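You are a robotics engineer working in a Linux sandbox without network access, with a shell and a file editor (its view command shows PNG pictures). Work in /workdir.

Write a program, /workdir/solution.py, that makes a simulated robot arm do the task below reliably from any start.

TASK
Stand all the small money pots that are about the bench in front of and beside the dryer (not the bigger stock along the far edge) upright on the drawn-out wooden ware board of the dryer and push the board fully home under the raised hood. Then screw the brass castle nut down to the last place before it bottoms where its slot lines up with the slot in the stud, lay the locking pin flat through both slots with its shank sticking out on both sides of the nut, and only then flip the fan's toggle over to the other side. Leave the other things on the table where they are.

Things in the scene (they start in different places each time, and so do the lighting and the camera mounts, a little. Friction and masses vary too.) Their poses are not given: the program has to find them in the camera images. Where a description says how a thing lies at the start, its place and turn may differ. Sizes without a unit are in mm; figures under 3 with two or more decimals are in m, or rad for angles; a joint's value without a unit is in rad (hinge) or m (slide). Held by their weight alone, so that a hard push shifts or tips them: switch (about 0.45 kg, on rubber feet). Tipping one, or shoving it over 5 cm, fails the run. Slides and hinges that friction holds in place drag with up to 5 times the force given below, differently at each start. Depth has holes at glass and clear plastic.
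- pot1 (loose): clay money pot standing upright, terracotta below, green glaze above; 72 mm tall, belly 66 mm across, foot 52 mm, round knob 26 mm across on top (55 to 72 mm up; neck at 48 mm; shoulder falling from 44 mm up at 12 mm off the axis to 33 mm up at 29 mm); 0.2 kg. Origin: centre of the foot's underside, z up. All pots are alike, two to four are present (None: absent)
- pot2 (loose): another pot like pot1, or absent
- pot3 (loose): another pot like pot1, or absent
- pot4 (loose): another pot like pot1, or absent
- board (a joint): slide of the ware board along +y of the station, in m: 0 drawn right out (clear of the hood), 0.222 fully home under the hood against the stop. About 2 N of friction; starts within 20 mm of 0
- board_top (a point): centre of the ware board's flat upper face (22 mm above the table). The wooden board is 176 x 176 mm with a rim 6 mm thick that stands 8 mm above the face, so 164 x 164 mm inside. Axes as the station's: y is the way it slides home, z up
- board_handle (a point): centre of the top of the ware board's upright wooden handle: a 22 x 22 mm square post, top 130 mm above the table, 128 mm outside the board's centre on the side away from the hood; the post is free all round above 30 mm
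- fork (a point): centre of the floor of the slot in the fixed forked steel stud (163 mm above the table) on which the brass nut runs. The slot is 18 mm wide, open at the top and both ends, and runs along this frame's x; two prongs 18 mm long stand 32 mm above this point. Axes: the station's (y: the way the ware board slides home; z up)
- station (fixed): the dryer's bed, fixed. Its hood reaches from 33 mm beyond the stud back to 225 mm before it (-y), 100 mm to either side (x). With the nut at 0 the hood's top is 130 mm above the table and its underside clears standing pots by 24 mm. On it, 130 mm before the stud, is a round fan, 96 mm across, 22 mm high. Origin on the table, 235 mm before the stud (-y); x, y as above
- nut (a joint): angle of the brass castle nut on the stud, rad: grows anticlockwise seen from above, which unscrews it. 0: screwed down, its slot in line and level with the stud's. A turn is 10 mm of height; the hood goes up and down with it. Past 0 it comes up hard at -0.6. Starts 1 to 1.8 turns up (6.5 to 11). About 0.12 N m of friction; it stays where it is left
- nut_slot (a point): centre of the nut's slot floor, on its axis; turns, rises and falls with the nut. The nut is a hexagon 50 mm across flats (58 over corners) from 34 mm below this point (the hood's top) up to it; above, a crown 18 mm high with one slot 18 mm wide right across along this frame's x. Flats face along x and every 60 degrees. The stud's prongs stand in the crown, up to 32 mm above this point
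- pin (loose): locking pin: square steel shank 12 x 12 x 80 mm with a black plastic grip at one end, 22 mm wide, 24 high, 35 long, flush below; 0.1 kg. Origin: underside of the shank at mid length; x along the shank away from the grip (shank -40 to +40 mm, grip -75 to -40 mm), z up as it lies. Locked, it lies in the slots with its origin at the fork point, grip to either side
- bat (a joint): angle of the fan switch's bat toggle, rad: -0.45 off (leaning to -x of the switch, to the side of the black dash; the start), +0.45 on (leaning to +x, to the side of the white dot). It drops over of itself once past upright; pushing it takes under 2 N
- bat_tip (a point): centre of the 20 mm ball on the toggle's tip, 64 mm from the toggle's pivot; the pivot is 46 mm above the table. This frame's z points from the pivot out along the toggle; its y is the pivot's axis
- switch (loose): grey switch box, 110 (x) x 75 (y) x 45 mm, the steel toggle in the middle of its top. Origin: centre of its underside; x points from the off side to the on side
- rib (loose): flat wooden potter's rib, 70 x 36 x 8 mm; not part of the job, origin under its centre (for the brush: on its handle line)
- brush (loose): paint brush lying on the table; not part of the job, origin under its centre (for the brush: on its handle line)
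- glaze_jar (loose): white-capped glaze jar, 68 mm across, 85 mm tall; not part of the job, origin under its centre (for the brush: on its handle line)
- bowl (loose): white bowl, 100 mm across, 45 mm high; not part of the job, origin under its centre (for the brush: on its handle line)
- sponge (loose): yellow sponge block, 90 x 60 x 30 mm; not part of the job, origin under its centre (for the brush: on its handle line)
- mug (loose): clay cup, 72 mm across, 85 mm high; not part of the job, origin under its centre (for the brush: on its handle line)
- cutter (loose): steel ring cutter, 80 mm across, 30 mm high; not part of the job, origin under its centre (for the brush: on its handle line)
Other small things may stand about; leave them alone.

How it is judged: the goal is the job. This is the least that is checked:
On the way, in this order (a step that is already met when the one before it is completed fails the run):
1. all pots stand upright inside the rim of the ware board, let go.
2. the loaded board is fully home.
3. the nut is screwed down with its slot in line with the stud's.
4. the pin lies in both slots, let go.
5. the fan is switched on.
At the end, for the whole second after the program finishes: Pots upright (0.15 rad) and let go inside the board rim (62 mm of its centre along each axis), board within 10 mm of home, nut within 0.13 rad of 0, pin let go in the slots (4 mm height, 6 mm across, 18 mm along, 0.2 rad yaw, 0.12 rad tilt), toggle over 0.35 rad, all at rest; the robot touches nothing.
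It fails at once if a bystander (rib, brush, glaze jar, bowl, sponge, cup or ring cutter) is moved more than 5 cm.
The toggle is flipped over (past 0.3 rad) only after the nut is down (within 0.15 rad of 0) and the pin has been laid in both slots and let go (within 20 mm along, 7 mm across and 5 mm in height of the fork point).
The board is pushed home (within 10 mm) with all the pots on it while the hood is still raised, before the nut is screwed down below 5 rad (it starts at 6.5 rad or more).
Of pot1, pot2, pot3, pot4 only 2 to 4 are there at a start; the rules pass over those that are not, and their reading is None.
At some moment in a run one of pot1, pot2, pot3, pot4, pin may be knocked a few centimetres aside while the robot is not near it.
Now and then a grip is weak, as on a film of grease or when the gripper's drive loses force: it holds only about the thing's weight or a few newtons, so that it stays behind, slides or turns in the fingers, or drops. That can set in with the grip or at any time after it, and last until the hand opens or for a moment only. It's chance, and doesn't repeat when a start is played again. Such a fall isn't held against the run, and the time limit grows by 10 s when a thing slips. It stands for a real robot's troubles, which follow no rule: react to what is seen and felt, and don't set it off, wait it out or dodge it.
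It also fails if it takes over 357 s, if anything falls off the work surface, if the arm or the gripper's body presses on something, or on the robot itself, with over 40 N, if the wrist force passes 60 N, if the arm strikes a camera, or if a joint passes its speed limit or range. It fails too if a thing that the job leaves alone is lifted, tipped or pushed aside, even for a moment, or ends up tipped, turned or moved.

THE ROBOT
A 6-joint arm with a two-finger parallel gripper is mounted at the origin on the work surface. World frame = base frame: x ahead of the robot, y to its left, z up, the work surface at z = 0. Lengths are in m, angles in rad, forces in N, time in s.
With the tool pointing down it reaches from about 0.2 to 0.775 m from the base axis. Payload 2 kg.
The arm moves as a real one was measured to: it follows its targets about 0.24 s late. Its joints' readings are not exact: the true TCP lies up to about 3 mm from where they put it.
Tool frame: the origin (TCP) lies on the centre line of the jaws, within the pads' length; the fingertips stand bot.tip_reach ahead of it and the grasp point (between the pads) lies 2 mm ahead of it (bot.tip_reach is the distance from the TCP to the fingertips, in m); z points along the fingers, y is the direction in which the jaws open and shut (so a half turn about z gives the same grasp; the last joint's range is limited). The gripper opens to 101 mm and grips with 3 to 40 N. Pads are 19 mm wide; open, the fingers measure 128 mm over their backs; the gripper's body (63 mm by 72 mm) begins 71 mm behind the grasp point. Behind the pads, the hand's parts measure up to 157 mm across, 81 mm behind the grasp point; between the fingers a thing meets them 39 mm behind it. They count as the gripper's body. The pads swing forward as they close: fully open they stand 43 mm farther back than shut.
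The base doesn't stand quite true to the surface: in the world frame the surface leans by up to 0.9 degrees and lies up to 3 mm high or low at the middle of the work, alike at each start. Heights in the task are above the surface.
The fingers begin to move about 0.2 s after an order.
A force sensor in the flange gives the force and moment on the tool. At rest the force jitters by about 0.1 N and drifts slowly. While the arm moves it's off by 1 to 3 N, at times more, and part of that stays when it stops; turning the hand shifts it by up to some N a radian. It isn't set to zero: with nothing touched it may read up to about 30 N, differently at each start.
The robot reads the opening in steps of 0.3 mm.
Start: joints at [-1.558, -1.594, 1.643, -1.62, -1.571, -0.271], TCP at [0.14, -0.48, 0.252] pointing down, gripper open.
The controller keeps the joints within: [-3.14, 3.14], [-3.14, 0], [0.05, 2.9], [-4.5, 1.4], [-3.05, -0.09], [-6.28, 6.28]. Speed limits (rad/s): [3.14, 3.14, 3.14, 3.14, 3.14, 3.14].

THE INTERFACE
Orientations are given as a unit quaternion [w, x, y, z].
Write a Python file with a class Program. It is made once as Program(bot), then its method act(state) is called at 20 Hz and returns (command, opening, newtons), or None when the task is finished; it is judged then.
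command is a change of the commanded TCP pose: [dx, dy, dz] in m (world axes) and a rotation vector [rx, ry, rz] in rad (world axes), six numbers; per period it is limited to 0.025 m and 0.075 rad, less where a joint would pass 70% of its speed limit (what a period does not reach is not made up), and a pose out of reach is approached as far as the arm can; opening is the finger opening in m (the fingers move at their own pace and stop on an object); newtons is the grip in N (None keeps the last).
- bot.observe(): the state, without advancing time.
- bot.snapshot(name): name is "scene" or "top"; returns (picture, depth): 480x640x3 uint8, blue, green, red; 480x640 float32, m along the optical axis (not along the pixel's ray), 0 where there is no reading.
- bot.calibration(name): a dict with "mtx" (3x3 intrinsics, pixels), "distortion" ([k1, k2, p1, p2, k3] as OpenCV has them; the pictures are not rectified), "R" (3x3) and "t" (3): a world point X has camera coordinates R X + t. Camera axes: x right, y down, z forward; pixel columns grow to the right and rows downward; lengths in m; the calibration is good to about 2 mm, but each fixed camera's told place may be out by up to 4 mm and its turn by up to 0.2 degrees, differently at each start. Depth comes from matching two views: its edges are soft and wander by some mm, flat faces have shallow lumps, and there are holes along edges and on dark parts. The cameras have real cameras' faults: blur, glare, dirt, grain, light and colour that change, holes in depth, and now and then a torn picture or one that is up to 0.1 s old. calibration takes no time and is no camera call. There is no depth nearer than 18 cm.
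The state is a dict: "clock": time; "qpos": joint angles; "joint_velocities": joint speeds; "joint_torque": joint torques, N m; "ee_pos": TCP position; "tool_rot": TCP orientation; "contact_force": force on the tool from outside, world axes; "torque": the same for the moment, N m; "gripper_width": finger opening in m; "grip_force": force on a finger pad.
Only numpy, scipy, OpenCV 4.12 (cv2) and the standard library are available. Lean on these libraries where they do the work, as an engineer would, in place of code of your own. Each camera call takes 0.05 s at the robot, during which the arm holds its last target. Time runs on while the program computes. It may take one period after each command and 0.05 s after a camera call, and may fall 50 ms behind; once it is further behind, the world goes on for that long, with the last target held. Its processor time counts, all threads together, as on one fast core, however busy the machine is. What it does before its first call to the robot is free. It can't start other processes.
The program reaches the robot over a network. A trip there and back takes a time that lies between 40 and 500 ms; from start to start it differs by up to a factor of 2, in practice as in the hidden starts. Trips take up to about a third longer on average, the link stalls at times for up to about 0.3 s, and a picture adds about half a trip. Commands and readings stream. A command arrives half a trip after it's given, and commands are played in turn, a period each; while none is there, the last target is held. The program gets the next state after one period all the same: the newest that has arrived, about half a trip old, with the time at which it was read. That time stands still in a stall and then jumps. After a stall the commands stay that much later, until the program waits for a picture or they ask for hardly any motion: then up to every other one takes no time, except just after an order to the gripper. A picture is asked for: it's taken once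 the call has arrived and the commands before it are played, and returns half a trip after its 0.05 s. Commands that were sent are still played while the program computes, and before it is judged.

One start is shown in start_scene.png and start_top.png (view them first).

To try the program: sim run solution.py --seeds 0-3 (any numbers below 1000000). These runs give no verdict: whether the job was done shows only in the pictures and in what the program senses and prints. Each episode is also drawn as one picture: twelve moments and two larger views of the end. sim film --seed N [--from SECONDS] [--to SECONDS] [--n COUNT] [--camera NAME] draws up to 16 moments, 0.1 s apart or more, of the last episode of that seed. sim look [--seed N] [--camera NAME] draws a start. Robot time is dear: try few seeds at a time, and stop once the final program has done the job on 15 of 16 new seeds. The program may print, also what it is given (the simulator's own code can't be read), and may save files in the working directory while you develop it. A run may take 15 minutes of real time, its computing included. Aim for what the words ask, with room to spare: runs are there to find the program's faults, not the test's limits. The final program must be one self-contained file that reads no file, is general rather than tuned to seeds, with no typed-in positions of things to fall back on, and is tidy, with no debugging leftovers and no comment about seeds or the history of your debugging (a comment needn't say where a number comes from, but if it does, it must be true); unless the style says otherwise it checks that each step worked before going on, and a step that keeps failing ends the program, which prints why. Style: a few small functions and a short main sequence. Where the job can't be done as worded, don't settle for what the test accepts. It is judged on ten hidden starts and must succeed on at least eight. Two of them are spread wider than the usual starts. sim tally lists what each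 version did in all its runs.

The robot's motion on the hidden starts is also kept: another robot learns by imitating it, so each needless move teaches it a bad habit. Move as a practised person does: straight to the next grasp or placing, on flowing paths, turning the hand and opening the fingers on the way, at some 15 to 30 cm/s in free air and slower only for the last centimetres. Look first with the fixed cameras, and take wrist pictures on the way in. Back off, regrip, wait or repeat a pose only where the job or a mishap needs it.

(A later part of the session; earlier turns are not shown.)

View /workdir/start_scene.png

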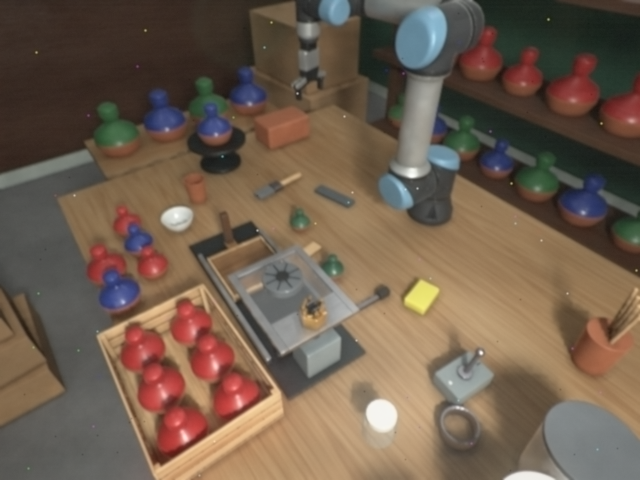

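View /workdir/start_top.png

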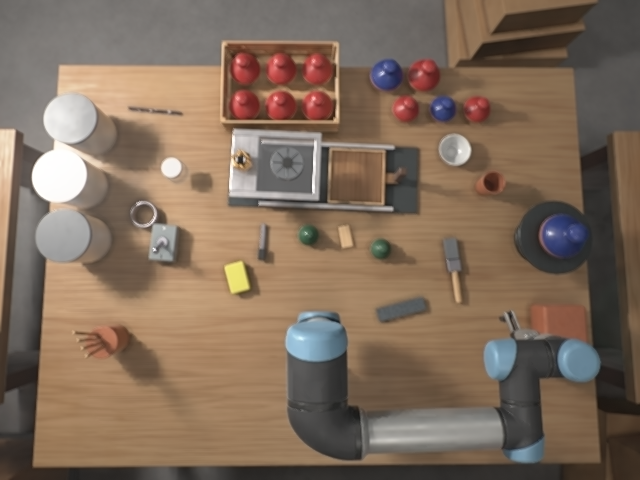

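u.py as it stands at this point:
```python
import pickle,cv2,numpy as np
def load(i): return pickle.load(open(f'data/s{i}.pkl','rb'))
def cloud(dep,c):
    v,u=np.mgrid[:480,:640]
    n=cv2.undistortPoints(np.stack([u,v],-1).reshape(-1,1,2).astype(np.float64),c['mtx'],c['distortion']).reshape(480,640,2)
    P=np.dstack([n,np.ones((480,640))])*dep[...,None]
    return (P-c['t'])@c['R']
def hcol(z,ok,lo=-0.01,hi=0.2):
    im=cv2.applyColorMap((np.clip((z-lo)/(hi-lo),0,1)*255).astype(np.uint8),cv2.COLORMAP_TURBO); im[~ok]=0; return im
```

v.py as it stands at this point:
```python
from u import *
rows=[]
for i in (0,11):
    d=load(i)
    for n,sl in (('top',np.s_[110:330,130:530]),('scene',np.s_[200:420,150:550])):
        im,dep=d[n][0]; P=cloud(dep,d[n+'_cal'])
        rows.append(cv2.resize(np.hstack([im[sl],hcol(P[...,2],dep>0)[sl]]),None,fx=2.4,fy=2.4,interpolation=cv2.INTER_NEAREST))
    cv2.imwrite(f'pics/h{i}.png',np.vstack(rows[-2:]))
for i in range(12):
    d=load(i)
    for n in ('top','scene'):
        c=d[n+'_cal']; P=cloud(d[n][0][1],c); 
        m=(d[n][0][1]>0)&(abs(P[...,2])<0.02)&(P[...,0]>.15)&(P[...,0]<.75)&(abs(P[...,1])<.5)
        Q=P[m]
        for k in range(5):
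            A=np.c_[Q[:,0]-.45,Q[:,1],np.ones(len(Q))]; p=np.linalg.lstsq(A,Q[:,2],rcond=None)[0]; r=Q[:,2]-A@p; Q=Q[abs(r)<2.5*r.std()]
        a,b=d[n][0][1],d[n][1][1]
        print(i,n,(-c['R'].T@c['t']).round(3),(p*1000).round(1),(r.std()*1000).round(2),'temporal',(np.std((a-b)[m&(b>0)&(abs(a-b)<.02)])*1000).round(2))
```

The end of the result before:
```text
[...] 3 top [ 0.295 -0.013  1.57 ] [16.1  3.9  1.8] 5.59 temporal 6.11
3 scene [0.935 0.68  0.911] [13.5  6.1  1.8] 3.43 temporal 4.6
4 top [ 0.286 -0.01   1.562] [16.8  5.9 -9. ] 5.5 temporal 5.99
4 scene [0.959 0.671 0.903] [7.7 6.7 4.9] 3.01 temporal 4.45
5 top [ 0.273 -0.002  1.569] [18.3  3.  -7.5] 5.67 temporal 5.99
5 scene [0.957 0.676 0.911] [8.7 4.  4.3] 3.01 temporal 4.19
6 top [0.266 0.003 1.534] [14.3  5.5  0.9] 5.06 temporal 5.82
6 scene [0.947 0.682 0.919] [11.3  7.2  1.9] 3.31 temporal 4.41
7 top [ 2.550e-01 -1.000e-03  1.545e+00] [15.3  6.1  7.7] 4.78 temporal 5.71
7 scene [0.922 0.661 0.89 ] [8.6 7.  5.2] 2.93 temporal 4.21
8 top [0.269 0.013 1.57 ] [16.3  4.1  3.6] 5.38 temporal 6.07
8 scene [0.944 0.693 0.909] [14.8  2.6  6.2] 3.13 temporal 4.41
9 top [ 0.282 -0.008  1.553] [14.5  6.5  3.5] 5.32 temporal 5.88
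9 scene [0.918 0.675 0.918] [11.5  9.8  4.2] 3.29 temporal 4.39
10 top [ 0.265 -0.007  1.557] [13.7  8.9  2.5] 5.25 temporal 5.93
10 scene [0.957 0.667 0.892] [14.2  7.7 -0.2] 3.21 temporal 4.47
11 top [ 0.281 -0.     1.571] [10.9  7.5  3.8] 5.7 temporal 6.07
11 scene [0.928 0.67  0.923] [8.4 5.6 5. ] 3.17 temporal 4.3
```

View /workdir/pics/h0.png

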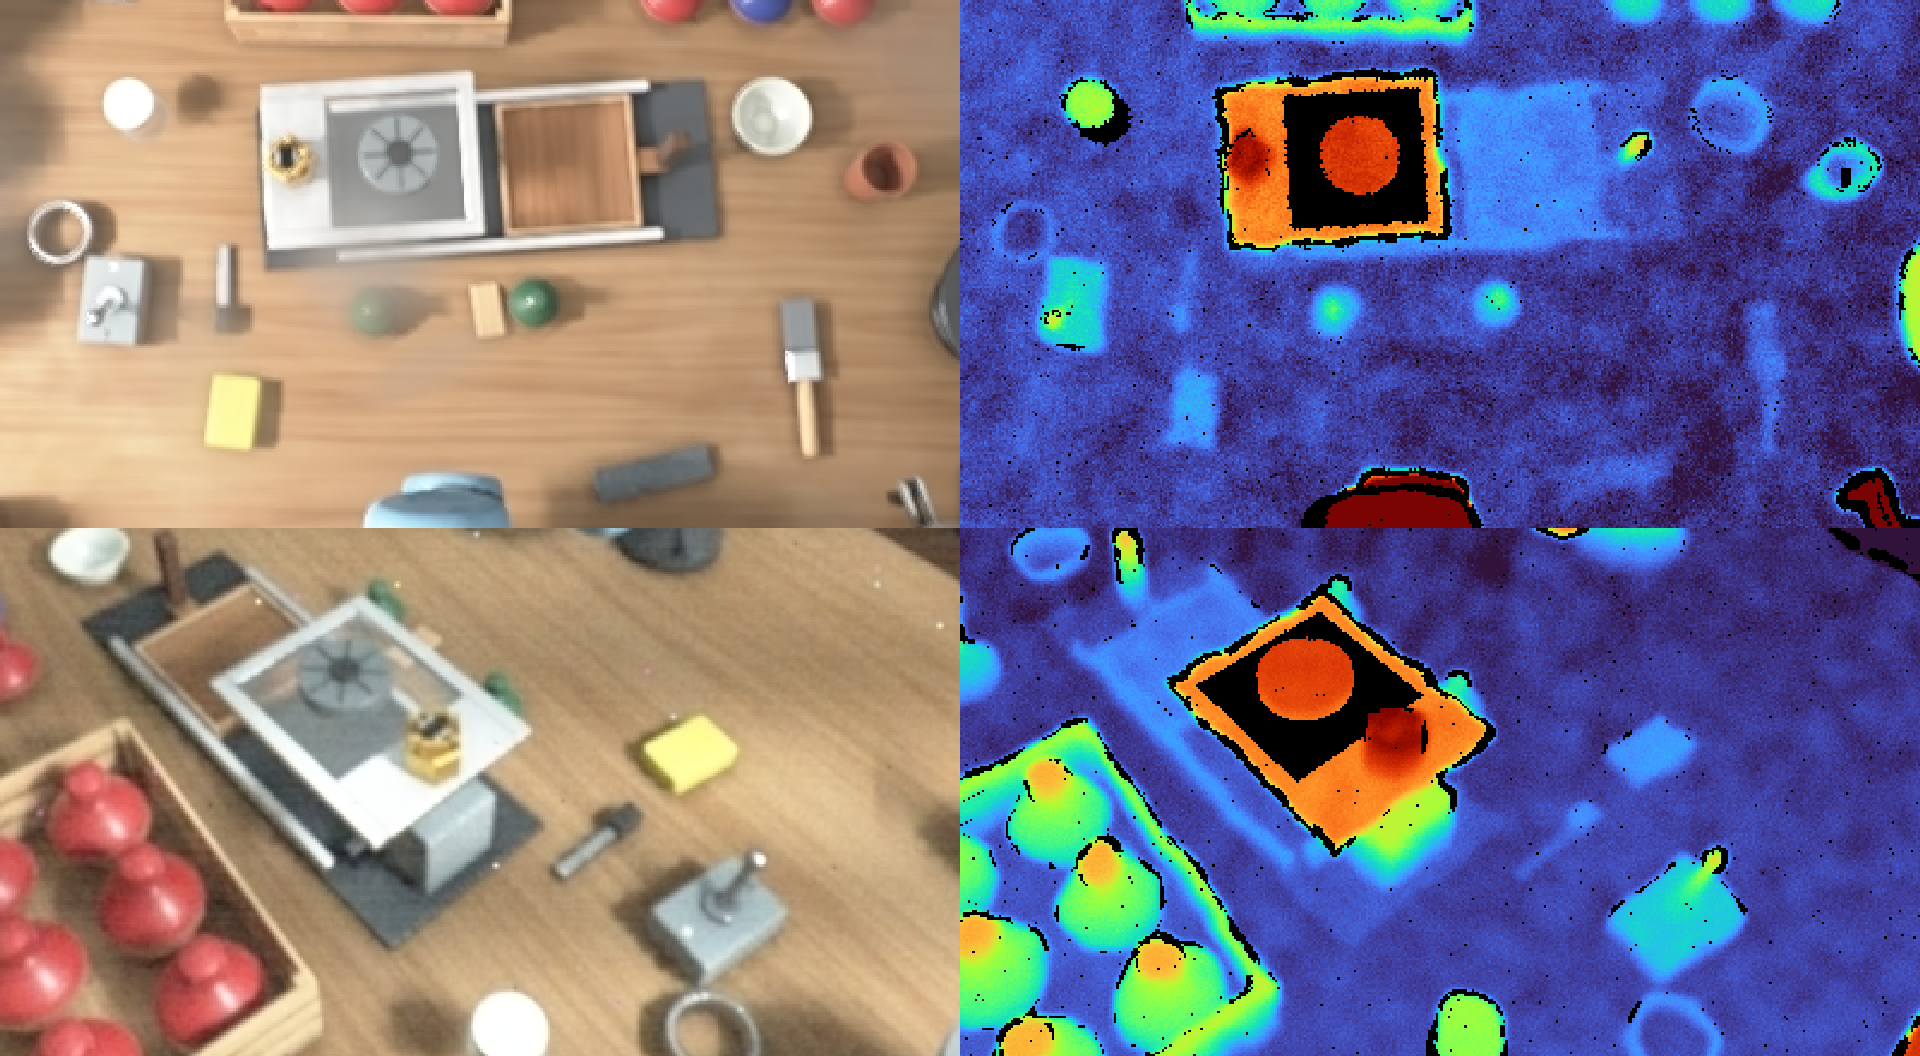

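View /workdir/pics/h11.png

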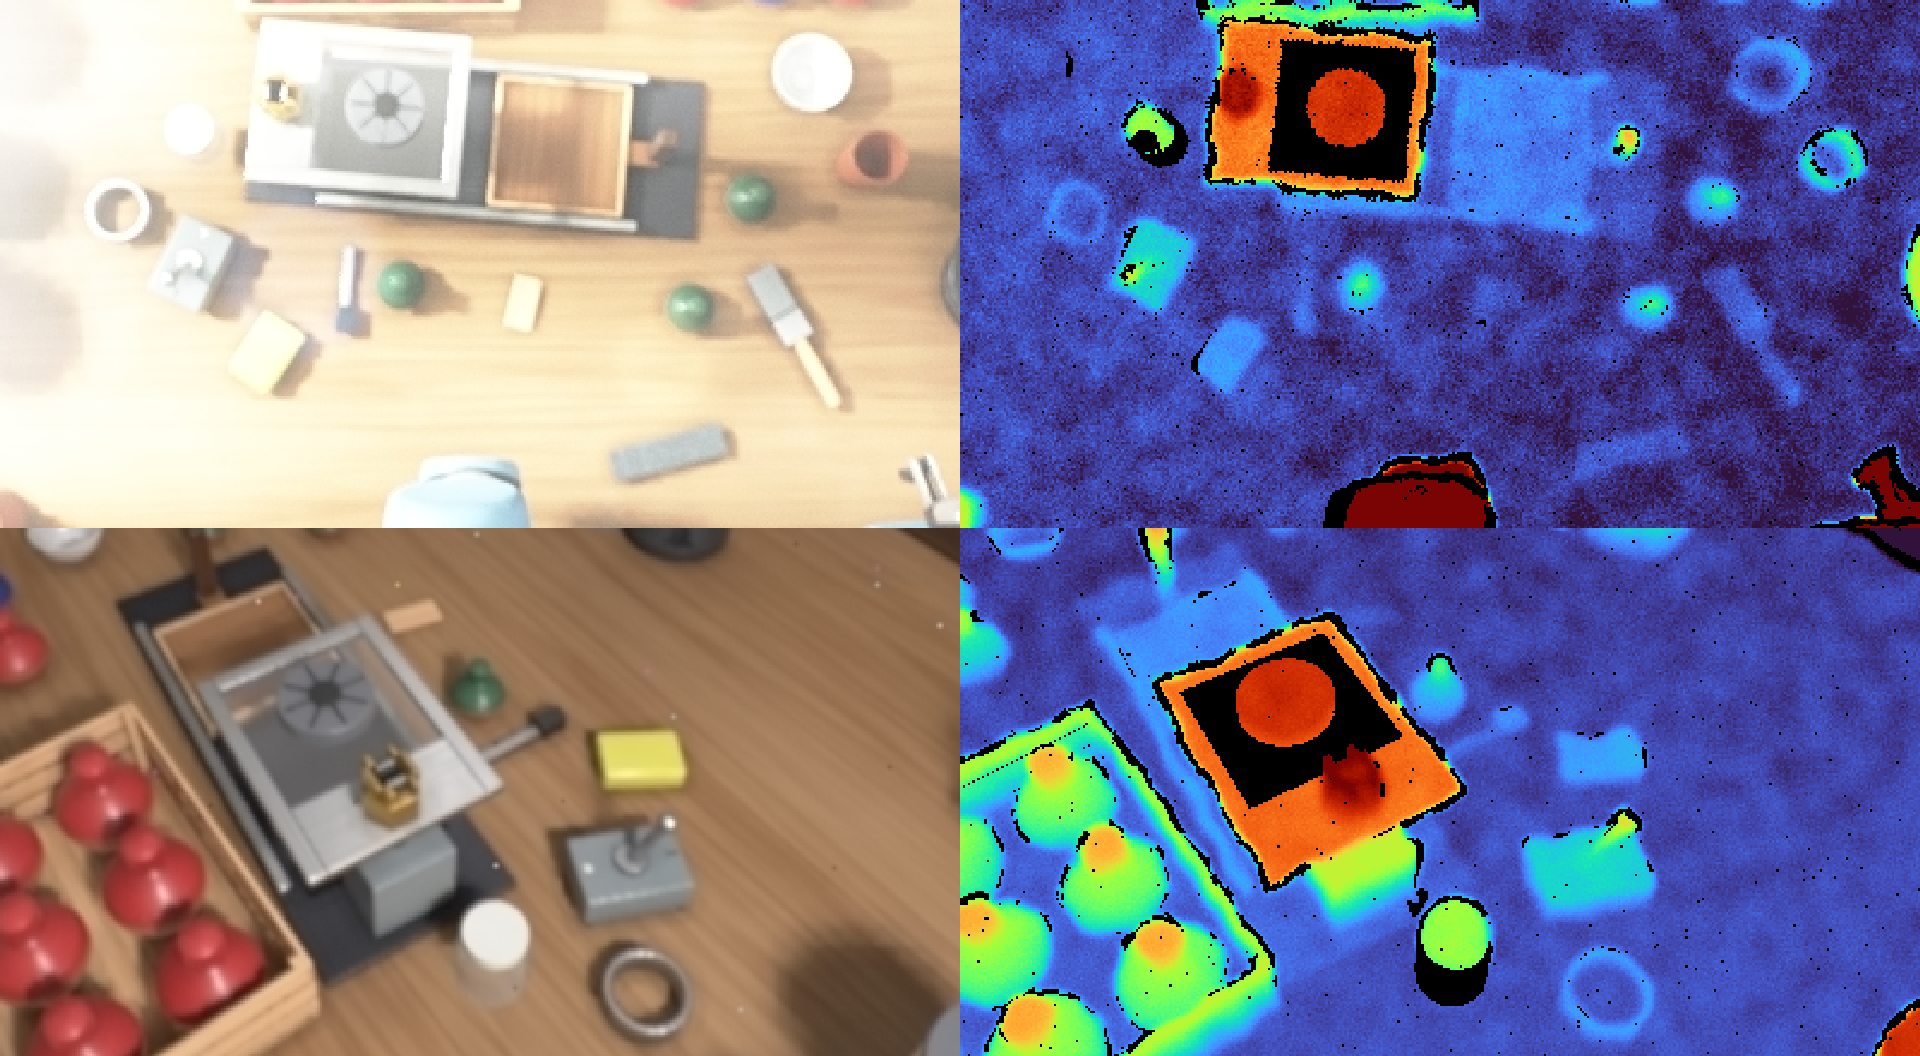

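```bash
cd /workdir; cat >> u.py <<'E'
def proj(P,c):
    P=np.asarray(P,float)
    return cv2.projectPoints(P.reshape(-1,3),cv2.Rodrigues(c['R'])[0],c['t'],c['mtx'],c['distortion'])[0].reshape(P.shape[:-1]+(2,))
def ortho(im,c,xs,ys,z):
    X,Y=np.meshgrid(xs,ys,indexing='ij'); uv=proj(np.dstack([X,Y,z+0*X]),c).astype(np.float32)
    return cv2.remap(im,uv[...,0],uv[...,1],cv2.INTER_CUBIC)
E
cat > v.py <<'E'
from u import *
d=load(0)
o=ortho(d['top'][0][0],d['top_cal'],np.arange(.9,0,-.001),np.arange(.8,-.8,-.001),0.003)
for x in range(1,9): cv2.line(o,(0,900-100*x),(1600,900-100*x),(0,0,0)); cv2.putText(o,str(x/10),(0,900-100*x),0,.5,(255,0,0))
for y in range(-7,8): cv2.line(o,(800-100*y,0),(800-100*y,900),(0,0,0)); cv2.putText(o,str(y/10),(800-100*y,20),0,.5,(255,0,0))
cv2.imwrite('pics/o.png',o)
T=[];S=[]
for i in range(12):
    d=load(i); im=np.mean([a[0] for a in d['top']],0).astype(np.uint8); dep=d['top'][0][1]; P=cloud(dep,d['top_cal'])
    m=(P[...,2]>.18)&(P[...,2]<.22)&(dep>0)&(P[...,0]>.45)&(P[...,0]<.68)&(P[...,1]>.13)&(P[...,1]<.35)
    c=np.median(P[m],0); c[2]=.185
    for n,L in (('top',T),('scene',S)):
        im=np.mean([a[0] for a in d[n]],0).astype(np.uint8); u,v=proj(c,d[n+'_cal']).astype(int)
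        L.append(cv2.resize(im[v-20:v+20,u-20:u+20],None,fx=7,fy=7,interpolation=cv2.INTER_CUBIC))
cv2.imwrite('pics/n.png',np.vstack([np.hstack(T[:6]),np.hstack(S[:6]),np.hstack(T[6:]),np.hstack(S[6:])]))
E
python3 v.py
```

View /workdir/pics/o.png

View /workdir/pics/n.png

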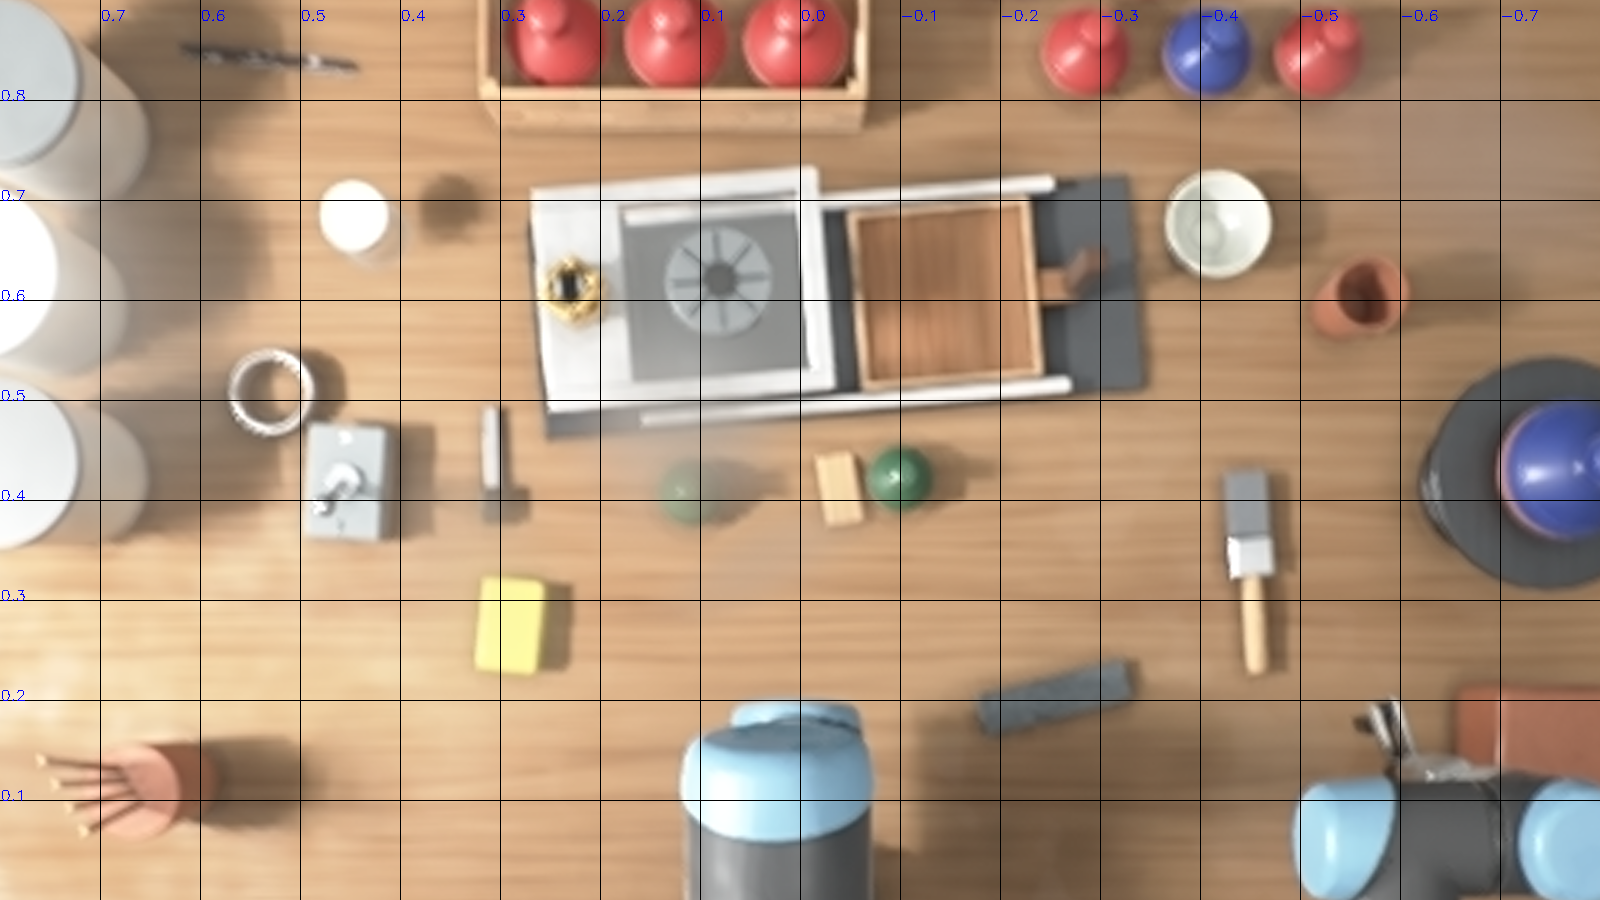

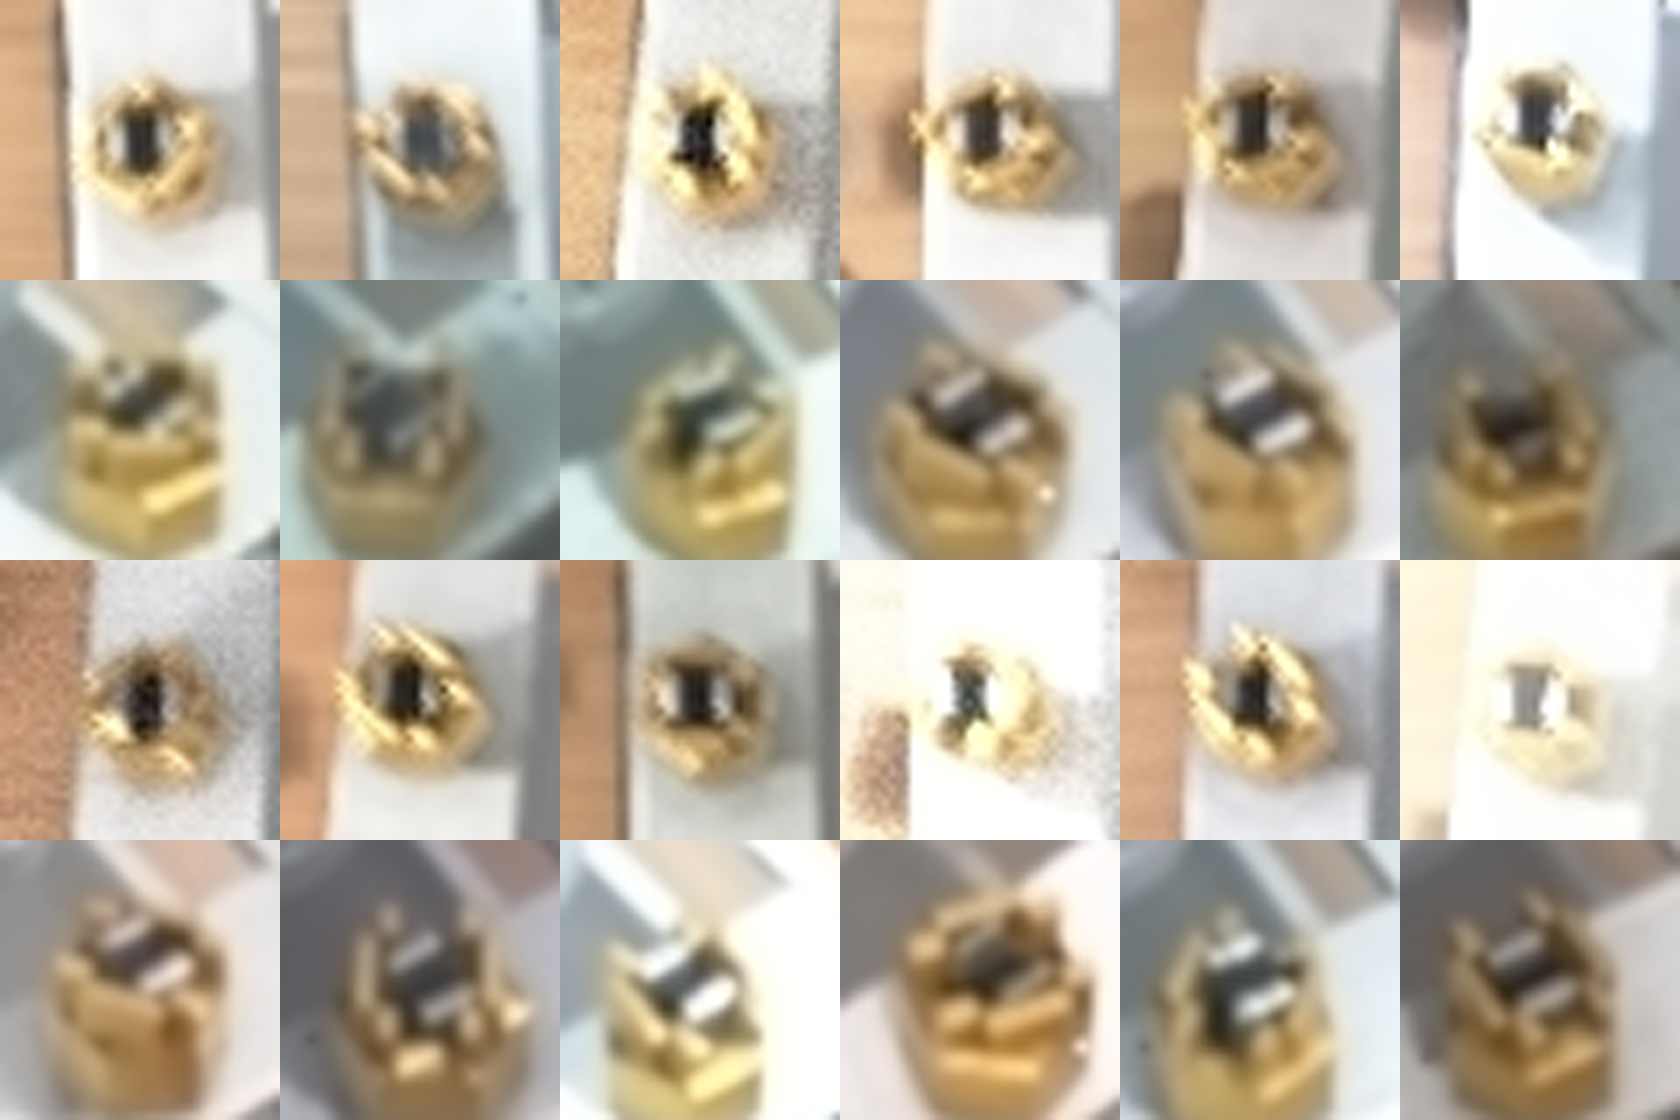

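```bash
cd /workdir; cat > exp1.py <<'E'
import numpy as np, pickle
from scipy.spatial.transform import Rotation as Rot
def yaw_of(s):
    w,x,y,z=s['tool_rot']; m=Rot.from_quat([x,y,z,w]).as_matrix(); return np.arctan2(m[1,0],m[0,0])
class Program:
    def __init__(s,bot):
        s.bot=bot; s.s=bot.observe(); s.cmd=np.r_[s.s['ee_pos'],yaw_of(s.s)]; s.op=.1; s.log=[]; s.g=s.main(); s.pics=[]
    def act(s,st):
        s.s=st; s.log.append((s.cmd.copy(),s.op,st))
        p=next(s.g,None)
        if p is None:
            pickle.dump((s.log,s.pics),open('/workdir/data/exp1.pkl','wb')); return None
        d=p-s.cmd; s.cmd=p.copy()
        return [*d[:3],0,0,d[3]],s.op,20
    def go(s,p,v=.2):
        a=s.cmd.copy(); p=np.array(p,float); n=int(max(np.linalg.norm((p-a)[:3])/v,abs(p-a)[3]/.8)/.05)+6
        for k in range(1,n+1): yield a+(p-a)*(1-np.cos(np.pi*k/n))/2
    def wait(s,n):
        for k in range(n): yield s.cmd.copy()
    def touch(s,z0):
        yield from s.go([*s.cmd[:2],z0,s.cmd[3]]); yield from s.wait(15)
        f0=s.s['contact_force']; print('err',((s.s['ee_pos']-s.cmd[:3])*1000).round(2),f0.round(1),s.s['qpos'].round(2))
        while s.s['contact_force'][2]-f0[2]<4: yield s.cmd-[0,0,.0002,0]
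        z=s.s['ee_pos'].copy()
        yield from s.wait(12)
        print('touch',s.s['gripper_width'],z.round(4),'then',s.s['ee_pos'][2].round(4),s.cmd[2].round(4),(s.s['contact_force']-f0).round(1))
    def main(s):
        s.op=0
        for k,(x,y) in enumerate([(.33,-.3),(.5,-.42),(.3,0.05),(.58,.37),(.27,.45)]):
            yield from s.go([*s.cmd[:2],.25,s.cmd[3]])
            yield from s.go([x,y,.25,-1.57])
            if k==0:
                yield from s.go([x,y,.1,-1.57]); yield from s.wait(10)
                s.pics.append((s.s,s.bot.snapshot('scene'),s.bot.snapshot('top')))
            yield from s.touch(.033)
            if k==2:
                for w,z in ((.026,.026),(.05,.02),(.07,.011),(.085,.003)):
                    s.op=w; yield from s.wait(15); yield from s.touch(z)
                yield from s.go([x,y,.1,-1.57]); s.op=0
E
sim run exp1.py --seeds 0
```

```text
seed 0: stopped at 30.94 s: the force at the wrist passed 60 N (30.94 s)
  peaks (forces smoothed over 0.04 s; joint_speed as a share of its limit): {'wrist_N': 60.52, 'joint_speed': 0.24}
  printed:
    err [0.   0.01 0.14] [  4.9   5.8 -10.5] [-1.04 -1.54  2.19 -2.22 -1.57  0.53]
    touch 0.0 [ 0.33   -0.3     0.0163] then 0.016 0.0148 [-10.5  16.8  42.8]
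    err [ 0.   -0.01  0.14] [  5.4   6.2 -10.4] [-0.91 -1.09  1.6  -2.08 -1.57  0.66]
    touch 0.0 [ 0.5001 -0.42    0.017 ] then 0.0167 0.0152 [-7.7  9.  23.6]
    err [ 0.02 -0.    0.72] [  5.    5.8 -10.5] [-0.29 -1.96  2.51 -2.13 -1.57  1.28]
seed 0 drawn, picture: /workdir/pics/film_13_0.png
1 run
```

View /workdir/pics/film_13_0.png

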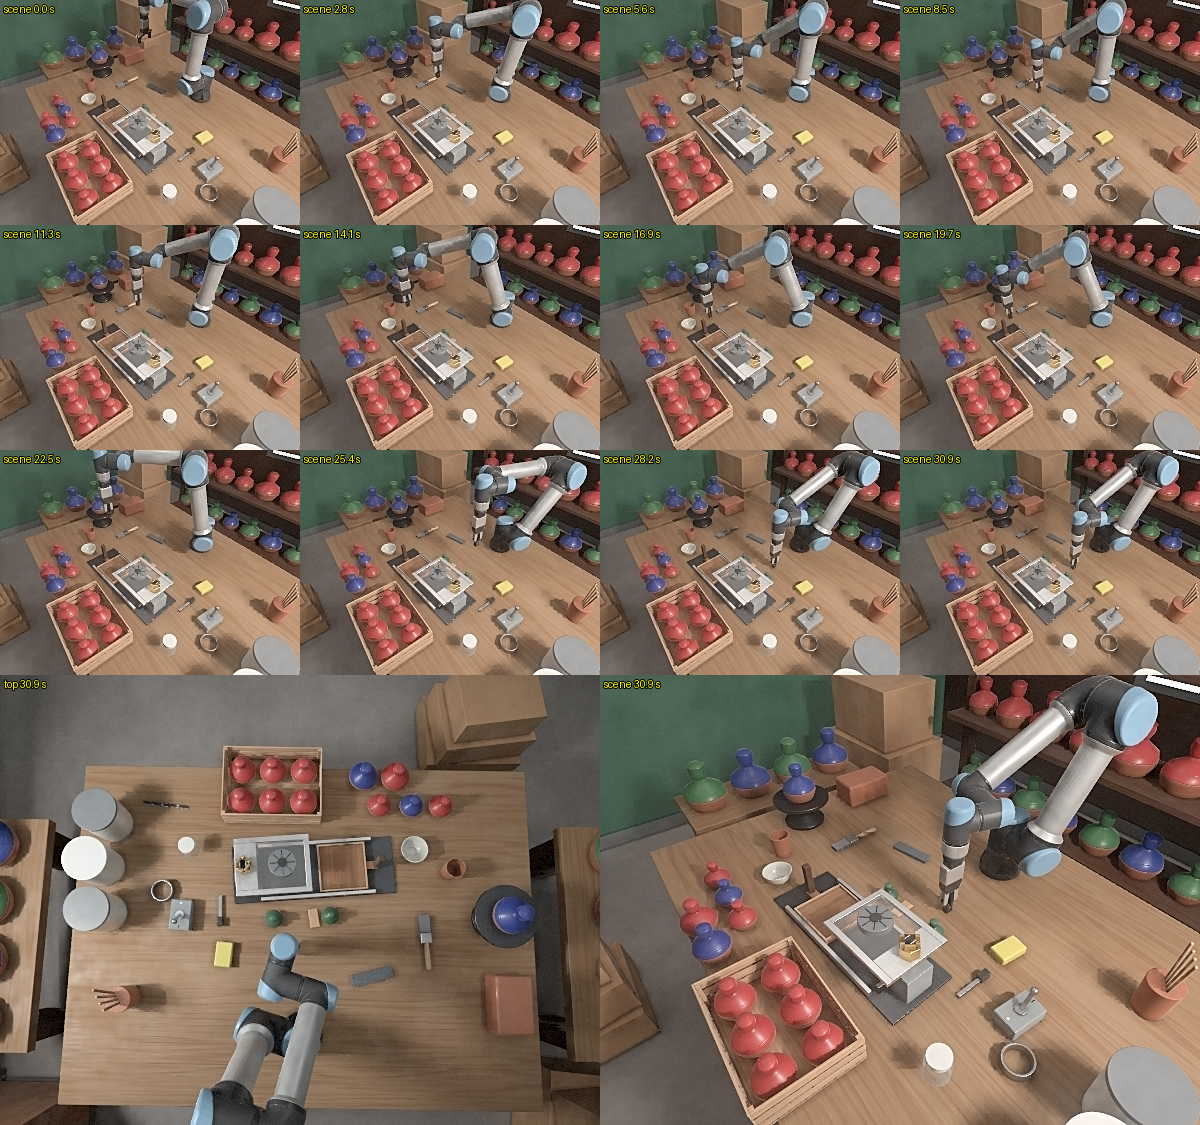

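```bash
cd /workdir; python3 - <<'E'
s=open('exp1.py').read()
s=s.replace("<4: yield s.cmd-[0,0,.0002,0]","<2.5: yield s.cmd-[0,0,.00007,0]")
s=s[:s.index("    def main")]+'''    def main(s):
        s.op=0
        for k,(x,y) in enumerate([(.33,-.3),(.3,0.05),(.58,.37),(.27,.45)]):
            yield from s.go([*s.cmd[:2],.25,s.cmd[3]])
            yield from s.go([x,y,.25,-1.57])
            zt=.011*(x-.45)+.0065*y+.003
            if k==2:
                for w in (0,.07):
                    s.op=w; yield from s.go([x,y,.35,-0.9]); yield from s.wait(20)
                    s.pics.append((s.s,s.bot.snapshot('scene'),s.bot.snapshot('top')))
                s.op=0; yield from s.go([x,y,.25,-1.57])
            yield from s.touch(zt+.021)
            if k==1:
                for w in (.026,.05,.07,.085):
                    s.op=w; yield from s.wait(15); yield from s.touch(zt+.017+.004-(.055-(.055**2-(w/2)**2)**.5))
                yield from s.go([x,y,.1,-1.57]); s.op=0
        yield from s.go([x,y,.1,-1.57])
'''
open('exp1.py','w').write(s)
E
sim run exp1.py --seeds 0
```

```text
seed 0: ran (72.3 s)
  peaks (forces smoothed over 0.04 s; joint_speed as a share of its limit): {'wrist_N': 32.49, 'joint_speed': 0.28}
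  printed:
    err [0.   0.01 0.12] [  4.8   6.2 -10.8] [-1.04 -1.52  2.21 -2.26 -1.57  0.53]
    touch 0.0 [ 0.33   -0.3     0.0163] then 0.0162 0.0158 [-3.2  6.2 15.7]
    err [ 0.01 -0.    0.13] [  4.9   6.  -10.6] [-0.29 -1.93  2.53 -2.17 -1.57  1.28]
    touch 0.0 [0.3001 0.05   0.019 ] then 0.0188 0.0184 [-8.4  2.2 21.1]
    err [ 0.   -0.   -0.02] [  5.3   6.  -11.1] [-0.29 -1.93  2.54 -2.18 -1.57  1.28]
    touch 0.025979000000000002 [0.3    0.05   0.0167] then 0.0165 0.0161 [-7.5  2.  18.2]
    err [0. 0. 0.] [  5.1   6.3 -10.8] [-0.29 -1.92  2.54 -2.2  -1.57  1.28]
    touch 0.05008 [0.3    0.05   0.0114] then 0.0111 0.0106 [-13.8   2.4  28. ]
    err [ 0.01 -0.    0.01] [  5.5   6.2 -10.2] [-0.29 -1.9   2.56 -2.22 -1.57  1.28]
    touch 0.07011200000000001 [0.3    0.05   0.0037] then 0.0035 0.0032 [-10.9   1.4  20. ]
    err [ 0.01 -0.    0.01] [  5.1   6.3 -10.4] [-0.29 -1.88  2.57 -2.26 -1.57  1.28]
    touch 0.085136 [ 0.3     0.05   -0.0053] then -0.0056 -0.006 [-13.2   1.8  22.6]
    err [-0.01 -0.    0.09] [  5.2   6.2 -10.5] [ 0.37 -1.01  1.48 -2.04 -1.57  1.94]
    touch -0.0 [0.5801 0.37   0.0239] then 0.0238 0.0232 [-2.5 -1.8  7.4]
    err [-0.    0.    0.39] [  5.4   6.2 -10.7] [ 0.77 -1.35  1.99 -2.22 -1.57  2.34]
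    touch -0.0 [0.27   0.45   0.0218] then 0.0217 0.0212 [-2.6 -3.7  9.9]
seed 0 drawn, picture: /workdir/pics/film_14_0.png
1 run
```

```bash
cd /workdir; cat > v.py <<'E'
from u import *
log,pics=pickle.load(open('data/exp1.pkl','rb')); d=load(0); L=[]
for st,sc,tp in pics[1:]:
    u,v=proj(st['ee_pos']+[0,0,.06],d['scene_cal']).astype(int)
    L.append(cv2.resize(sc[0][max(v-80,0):max(v-80,0)+160,u-70:u+70],None,fx=5,fy=5,interpolation=cv2.INTER_CUBIC))
cv2.imwrite('pics/g.png',np.hstack(L))
for c,o,s in log[20:75:2]: print(s['clock'],o,c.round(3),s['ee_pos'].round(3),round(s['gripper_width'],3),s['contact_force'].round(1),s['torque'].round(2))
for c,o,s in log[:30]: print(s['clock'],round(s['gripper_width'],4),s['grip_force'])
E
python3 v.py
```

View /workdir/pics/g.png

```text
0.95 0 [ 0.216 -0.408  0.25  -1.401] [ 0.163 -0.458  0.25 ] 0.013 [  2.5   5.  -11.6] [0.17 0.05 0.06]
1.0417 0 [ 0.235 -0.39   0.25  -1.428] [ 0.175 -0.448  0.25 ] 0.002 [  3.3   6.6 -10.3] [0.19 0.04 0.06]
1.1583 0 [ 0.254 -0.372  0.25  -1.456] [ 0.192 -0.431  0.25 ] -0.0 [  3.8   6.1 -11. ] [0.18 0.01 0.07]
1.25 0 [ 0.271 -0.356  0.25  -1.483] [ 0.208 -0.417  0.25 ] -0.0 [  3.2   6.1 -10.8] [ 0.2  -0.    0.06]
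1.35 0 [ 0.288 -0.34   0.25  -1.507] [ 0.225 -0.401  0.25 ] -0.0 [  3.3   7.  -12.6] [ 0.21 -0.02  0.06]
1.4583 0 [ 0.302 -0.326  0.25  -1.529] [ 0.245 -0.382  0.25 ] -0.0 [  4.2   5.8 -11.9] [ 0.22 -0.05  0.07]
1.55 0 [ 0.314 -0.315  0.25  -1.546] [ 0.261 -0.367  0.25 ] -0.0 [  4.2   6.9 -10.7] [ 0.25 -0.06  0.07]
1.6583 0 [ 0.323 -0.307  0.25  -1.559] [ 0.279 -0.35   0.25 ] -0.0 [  5.1   6.2 -10.3] [ 0.27 -0.07  0.07]
1.7583 0 [ 0.328 -0.302  0.25  -1.567] [ 0.294 -0.336  0.25 ] -0.0 [  4.6   6.6 -11.9] [ 0.27 -0.09  0.06]
1.8583 0 [ 0.33 -0.3   0.25 -1.57] [ 0.306 -0.323  0.25 ] -0.0 [  5.7   5.1 -11.3] [ 0.28 -0.11  0.07]
1.9583 0 [ 0.33  -0.3    0.247 -1.57 ] [ 0.316 -0.314  0.25 ] -0.0 [  5.9   5.4 -11.1] [ 0.29 -0.11  0.07]
2.05 0 [ 0.33  -0.3    0.239 -1.57 ] [ 0.323 -0.308  0.25 ] -0.0 [  6.    6.1 -11. ] [ 0.27 -0.12  0.07]
2.1583 0 [ 0.33  -0.3    0.225 -1.57 ] [ 0.327 -0.303  0.249] -0.0 [  4.6   6.3 -11. ] [ 0.26 -0.1   0.06]
2.2583 0 [ 0.33  -0.3    0.207 -1.57 ] [ 0.329 -0.302  0.247] -0.0 [ 5.2  6.2 -9.9] [ 0.24 -0.08  0.07]
2.35 0 [ 0.33  -0.3    0.185 -1.57 ] [ 0.329 -0.301  0.24 ] -0.0 [  5.3   5.9 -10.4] [ 0.23 -0.08  0.06]
2.45 0 [ 0.33  -0.3    0.161 -1.57 ] [ 0.33  -0.301  0.23 ] -0.0 [  5.    6.8 -10.4] [ 0.24 -0.07  0.07]
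2.55 0 [ 0.33  -0.3    0.135 -1.57 ] [ 0.33  -0.301  0.214] -0.0 [  5.    6.  -10.3] [ 0.24 -0.08  0.06]
2.6583 0 [ 0.33 -0.3   0.11 -1.57] [ 0.33  -0.301  0.193] -0.0 [  5.3   6.1 -10.3] [ 0.23 -0.07  0.08]
2.7583 0 [ 0.33  -0.3    0.086 -1.57 ] [ 0.331 -0.301  0.171] -0.0 [  6.3   7.5 -11.6] [ 0.24 -0.08  0.07]
2.8583 0 [ 0.33  -0.3    0.064 -1.57 ] [ 0.331 -0.301  0.147] -0.0 [  5.1   5.4 -10.1] [ 0.24 -0.07  0.07]
2.9583 0 [ 0.33  -0.3    0.046 -1.57 ] [ 0.331 -0.301  0.123] -0.0 [  4.8   6.2 -10. ] [ 0.23 -0.08  0.07]
3.05 0 [ 0.33  -0.3    0.032 -1.57 ] [ 0.331 -0.301  0.101] -0.0 [ 5.1  4.9 -9.7] [ 0.22 -0.09  0.07]
3.1583 0 [ 0.33  -0.3    0.024 -1.57 ] [ 0.331 -0.301  0.076] -0.0 [  4.6   5.9 -11.8] [ 0.22 -0.08  0.07]
3.25 0 [ 0.33  -0.3    0.021 -1.57 ] [ 0.331 -0.301  0.059] -0.0 [  5.4   5.6 -10.5] [ 0.24 -0.08  0.07]
3.35 0 [ 0.33  -0.3    0.021 -1.57 ] [ 0.33  -0.301  0.043] -0.0 [  4.8   4.8 -10.7] [ 0.22 -0.08  0.08]
3.4583 0 [ 0.33  -0.3    0.021 -1.57 ] [ 0.33  -0.3    0.032] -0.0 [  5.    6.4 -10.7] [ 0.24 -0.07  0.08]
3.55 0 [ 0.33  -0.3    0.021 -1.57 ] [ 0.33  -0.3    0.026] -0.0 [  5.4   5.6 -11.4] [ 0.24 -0.07  0.07]
3.65 0 [ 0.33  -0.3    0.021 -1.57 ] [ 0.33  -0.3    0.023] -0.0 [  4.9   6.  -11.2] [ 0.24 -0.08  0.07]
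0.0 0.1008 0.0
0.0 0.1008 0.0
0.0583 0.1008 0.0
0.1 0.1008 0.0
0.15 0.1008 0.0
0.2083 0.1008 0.0
0.2583 0.1005 0.0
0.2667 0.1002 0.0
0.3583 0.0939 0.0
0.4083 0.0892 0.0
0.45 0.0848 0.0
0.5 0.0786 0.0
0.55 0.0717 0.0
0.5917 0.0654 0.0
0.6583 0.0545 0.0
0.6917 0.0488 0.0
0.7167 0.0441 0.0
0.8083 0.0313 0.0
0.8583 0.0247 0.0
0.9 0.0197 0.0
0.95 0.0131 0.0
0.9917 0.0078 0.0
1.0417 0.0016 0.0
1.0917 0.0 0.0
1.1583 -0.0 0.0
1.2083 -0.0 0.0
1.25 -0.0 0.0
1.3083 -0.0 0.0
1.35 -0.0 0.0
1.4 -0.0 0.0
```

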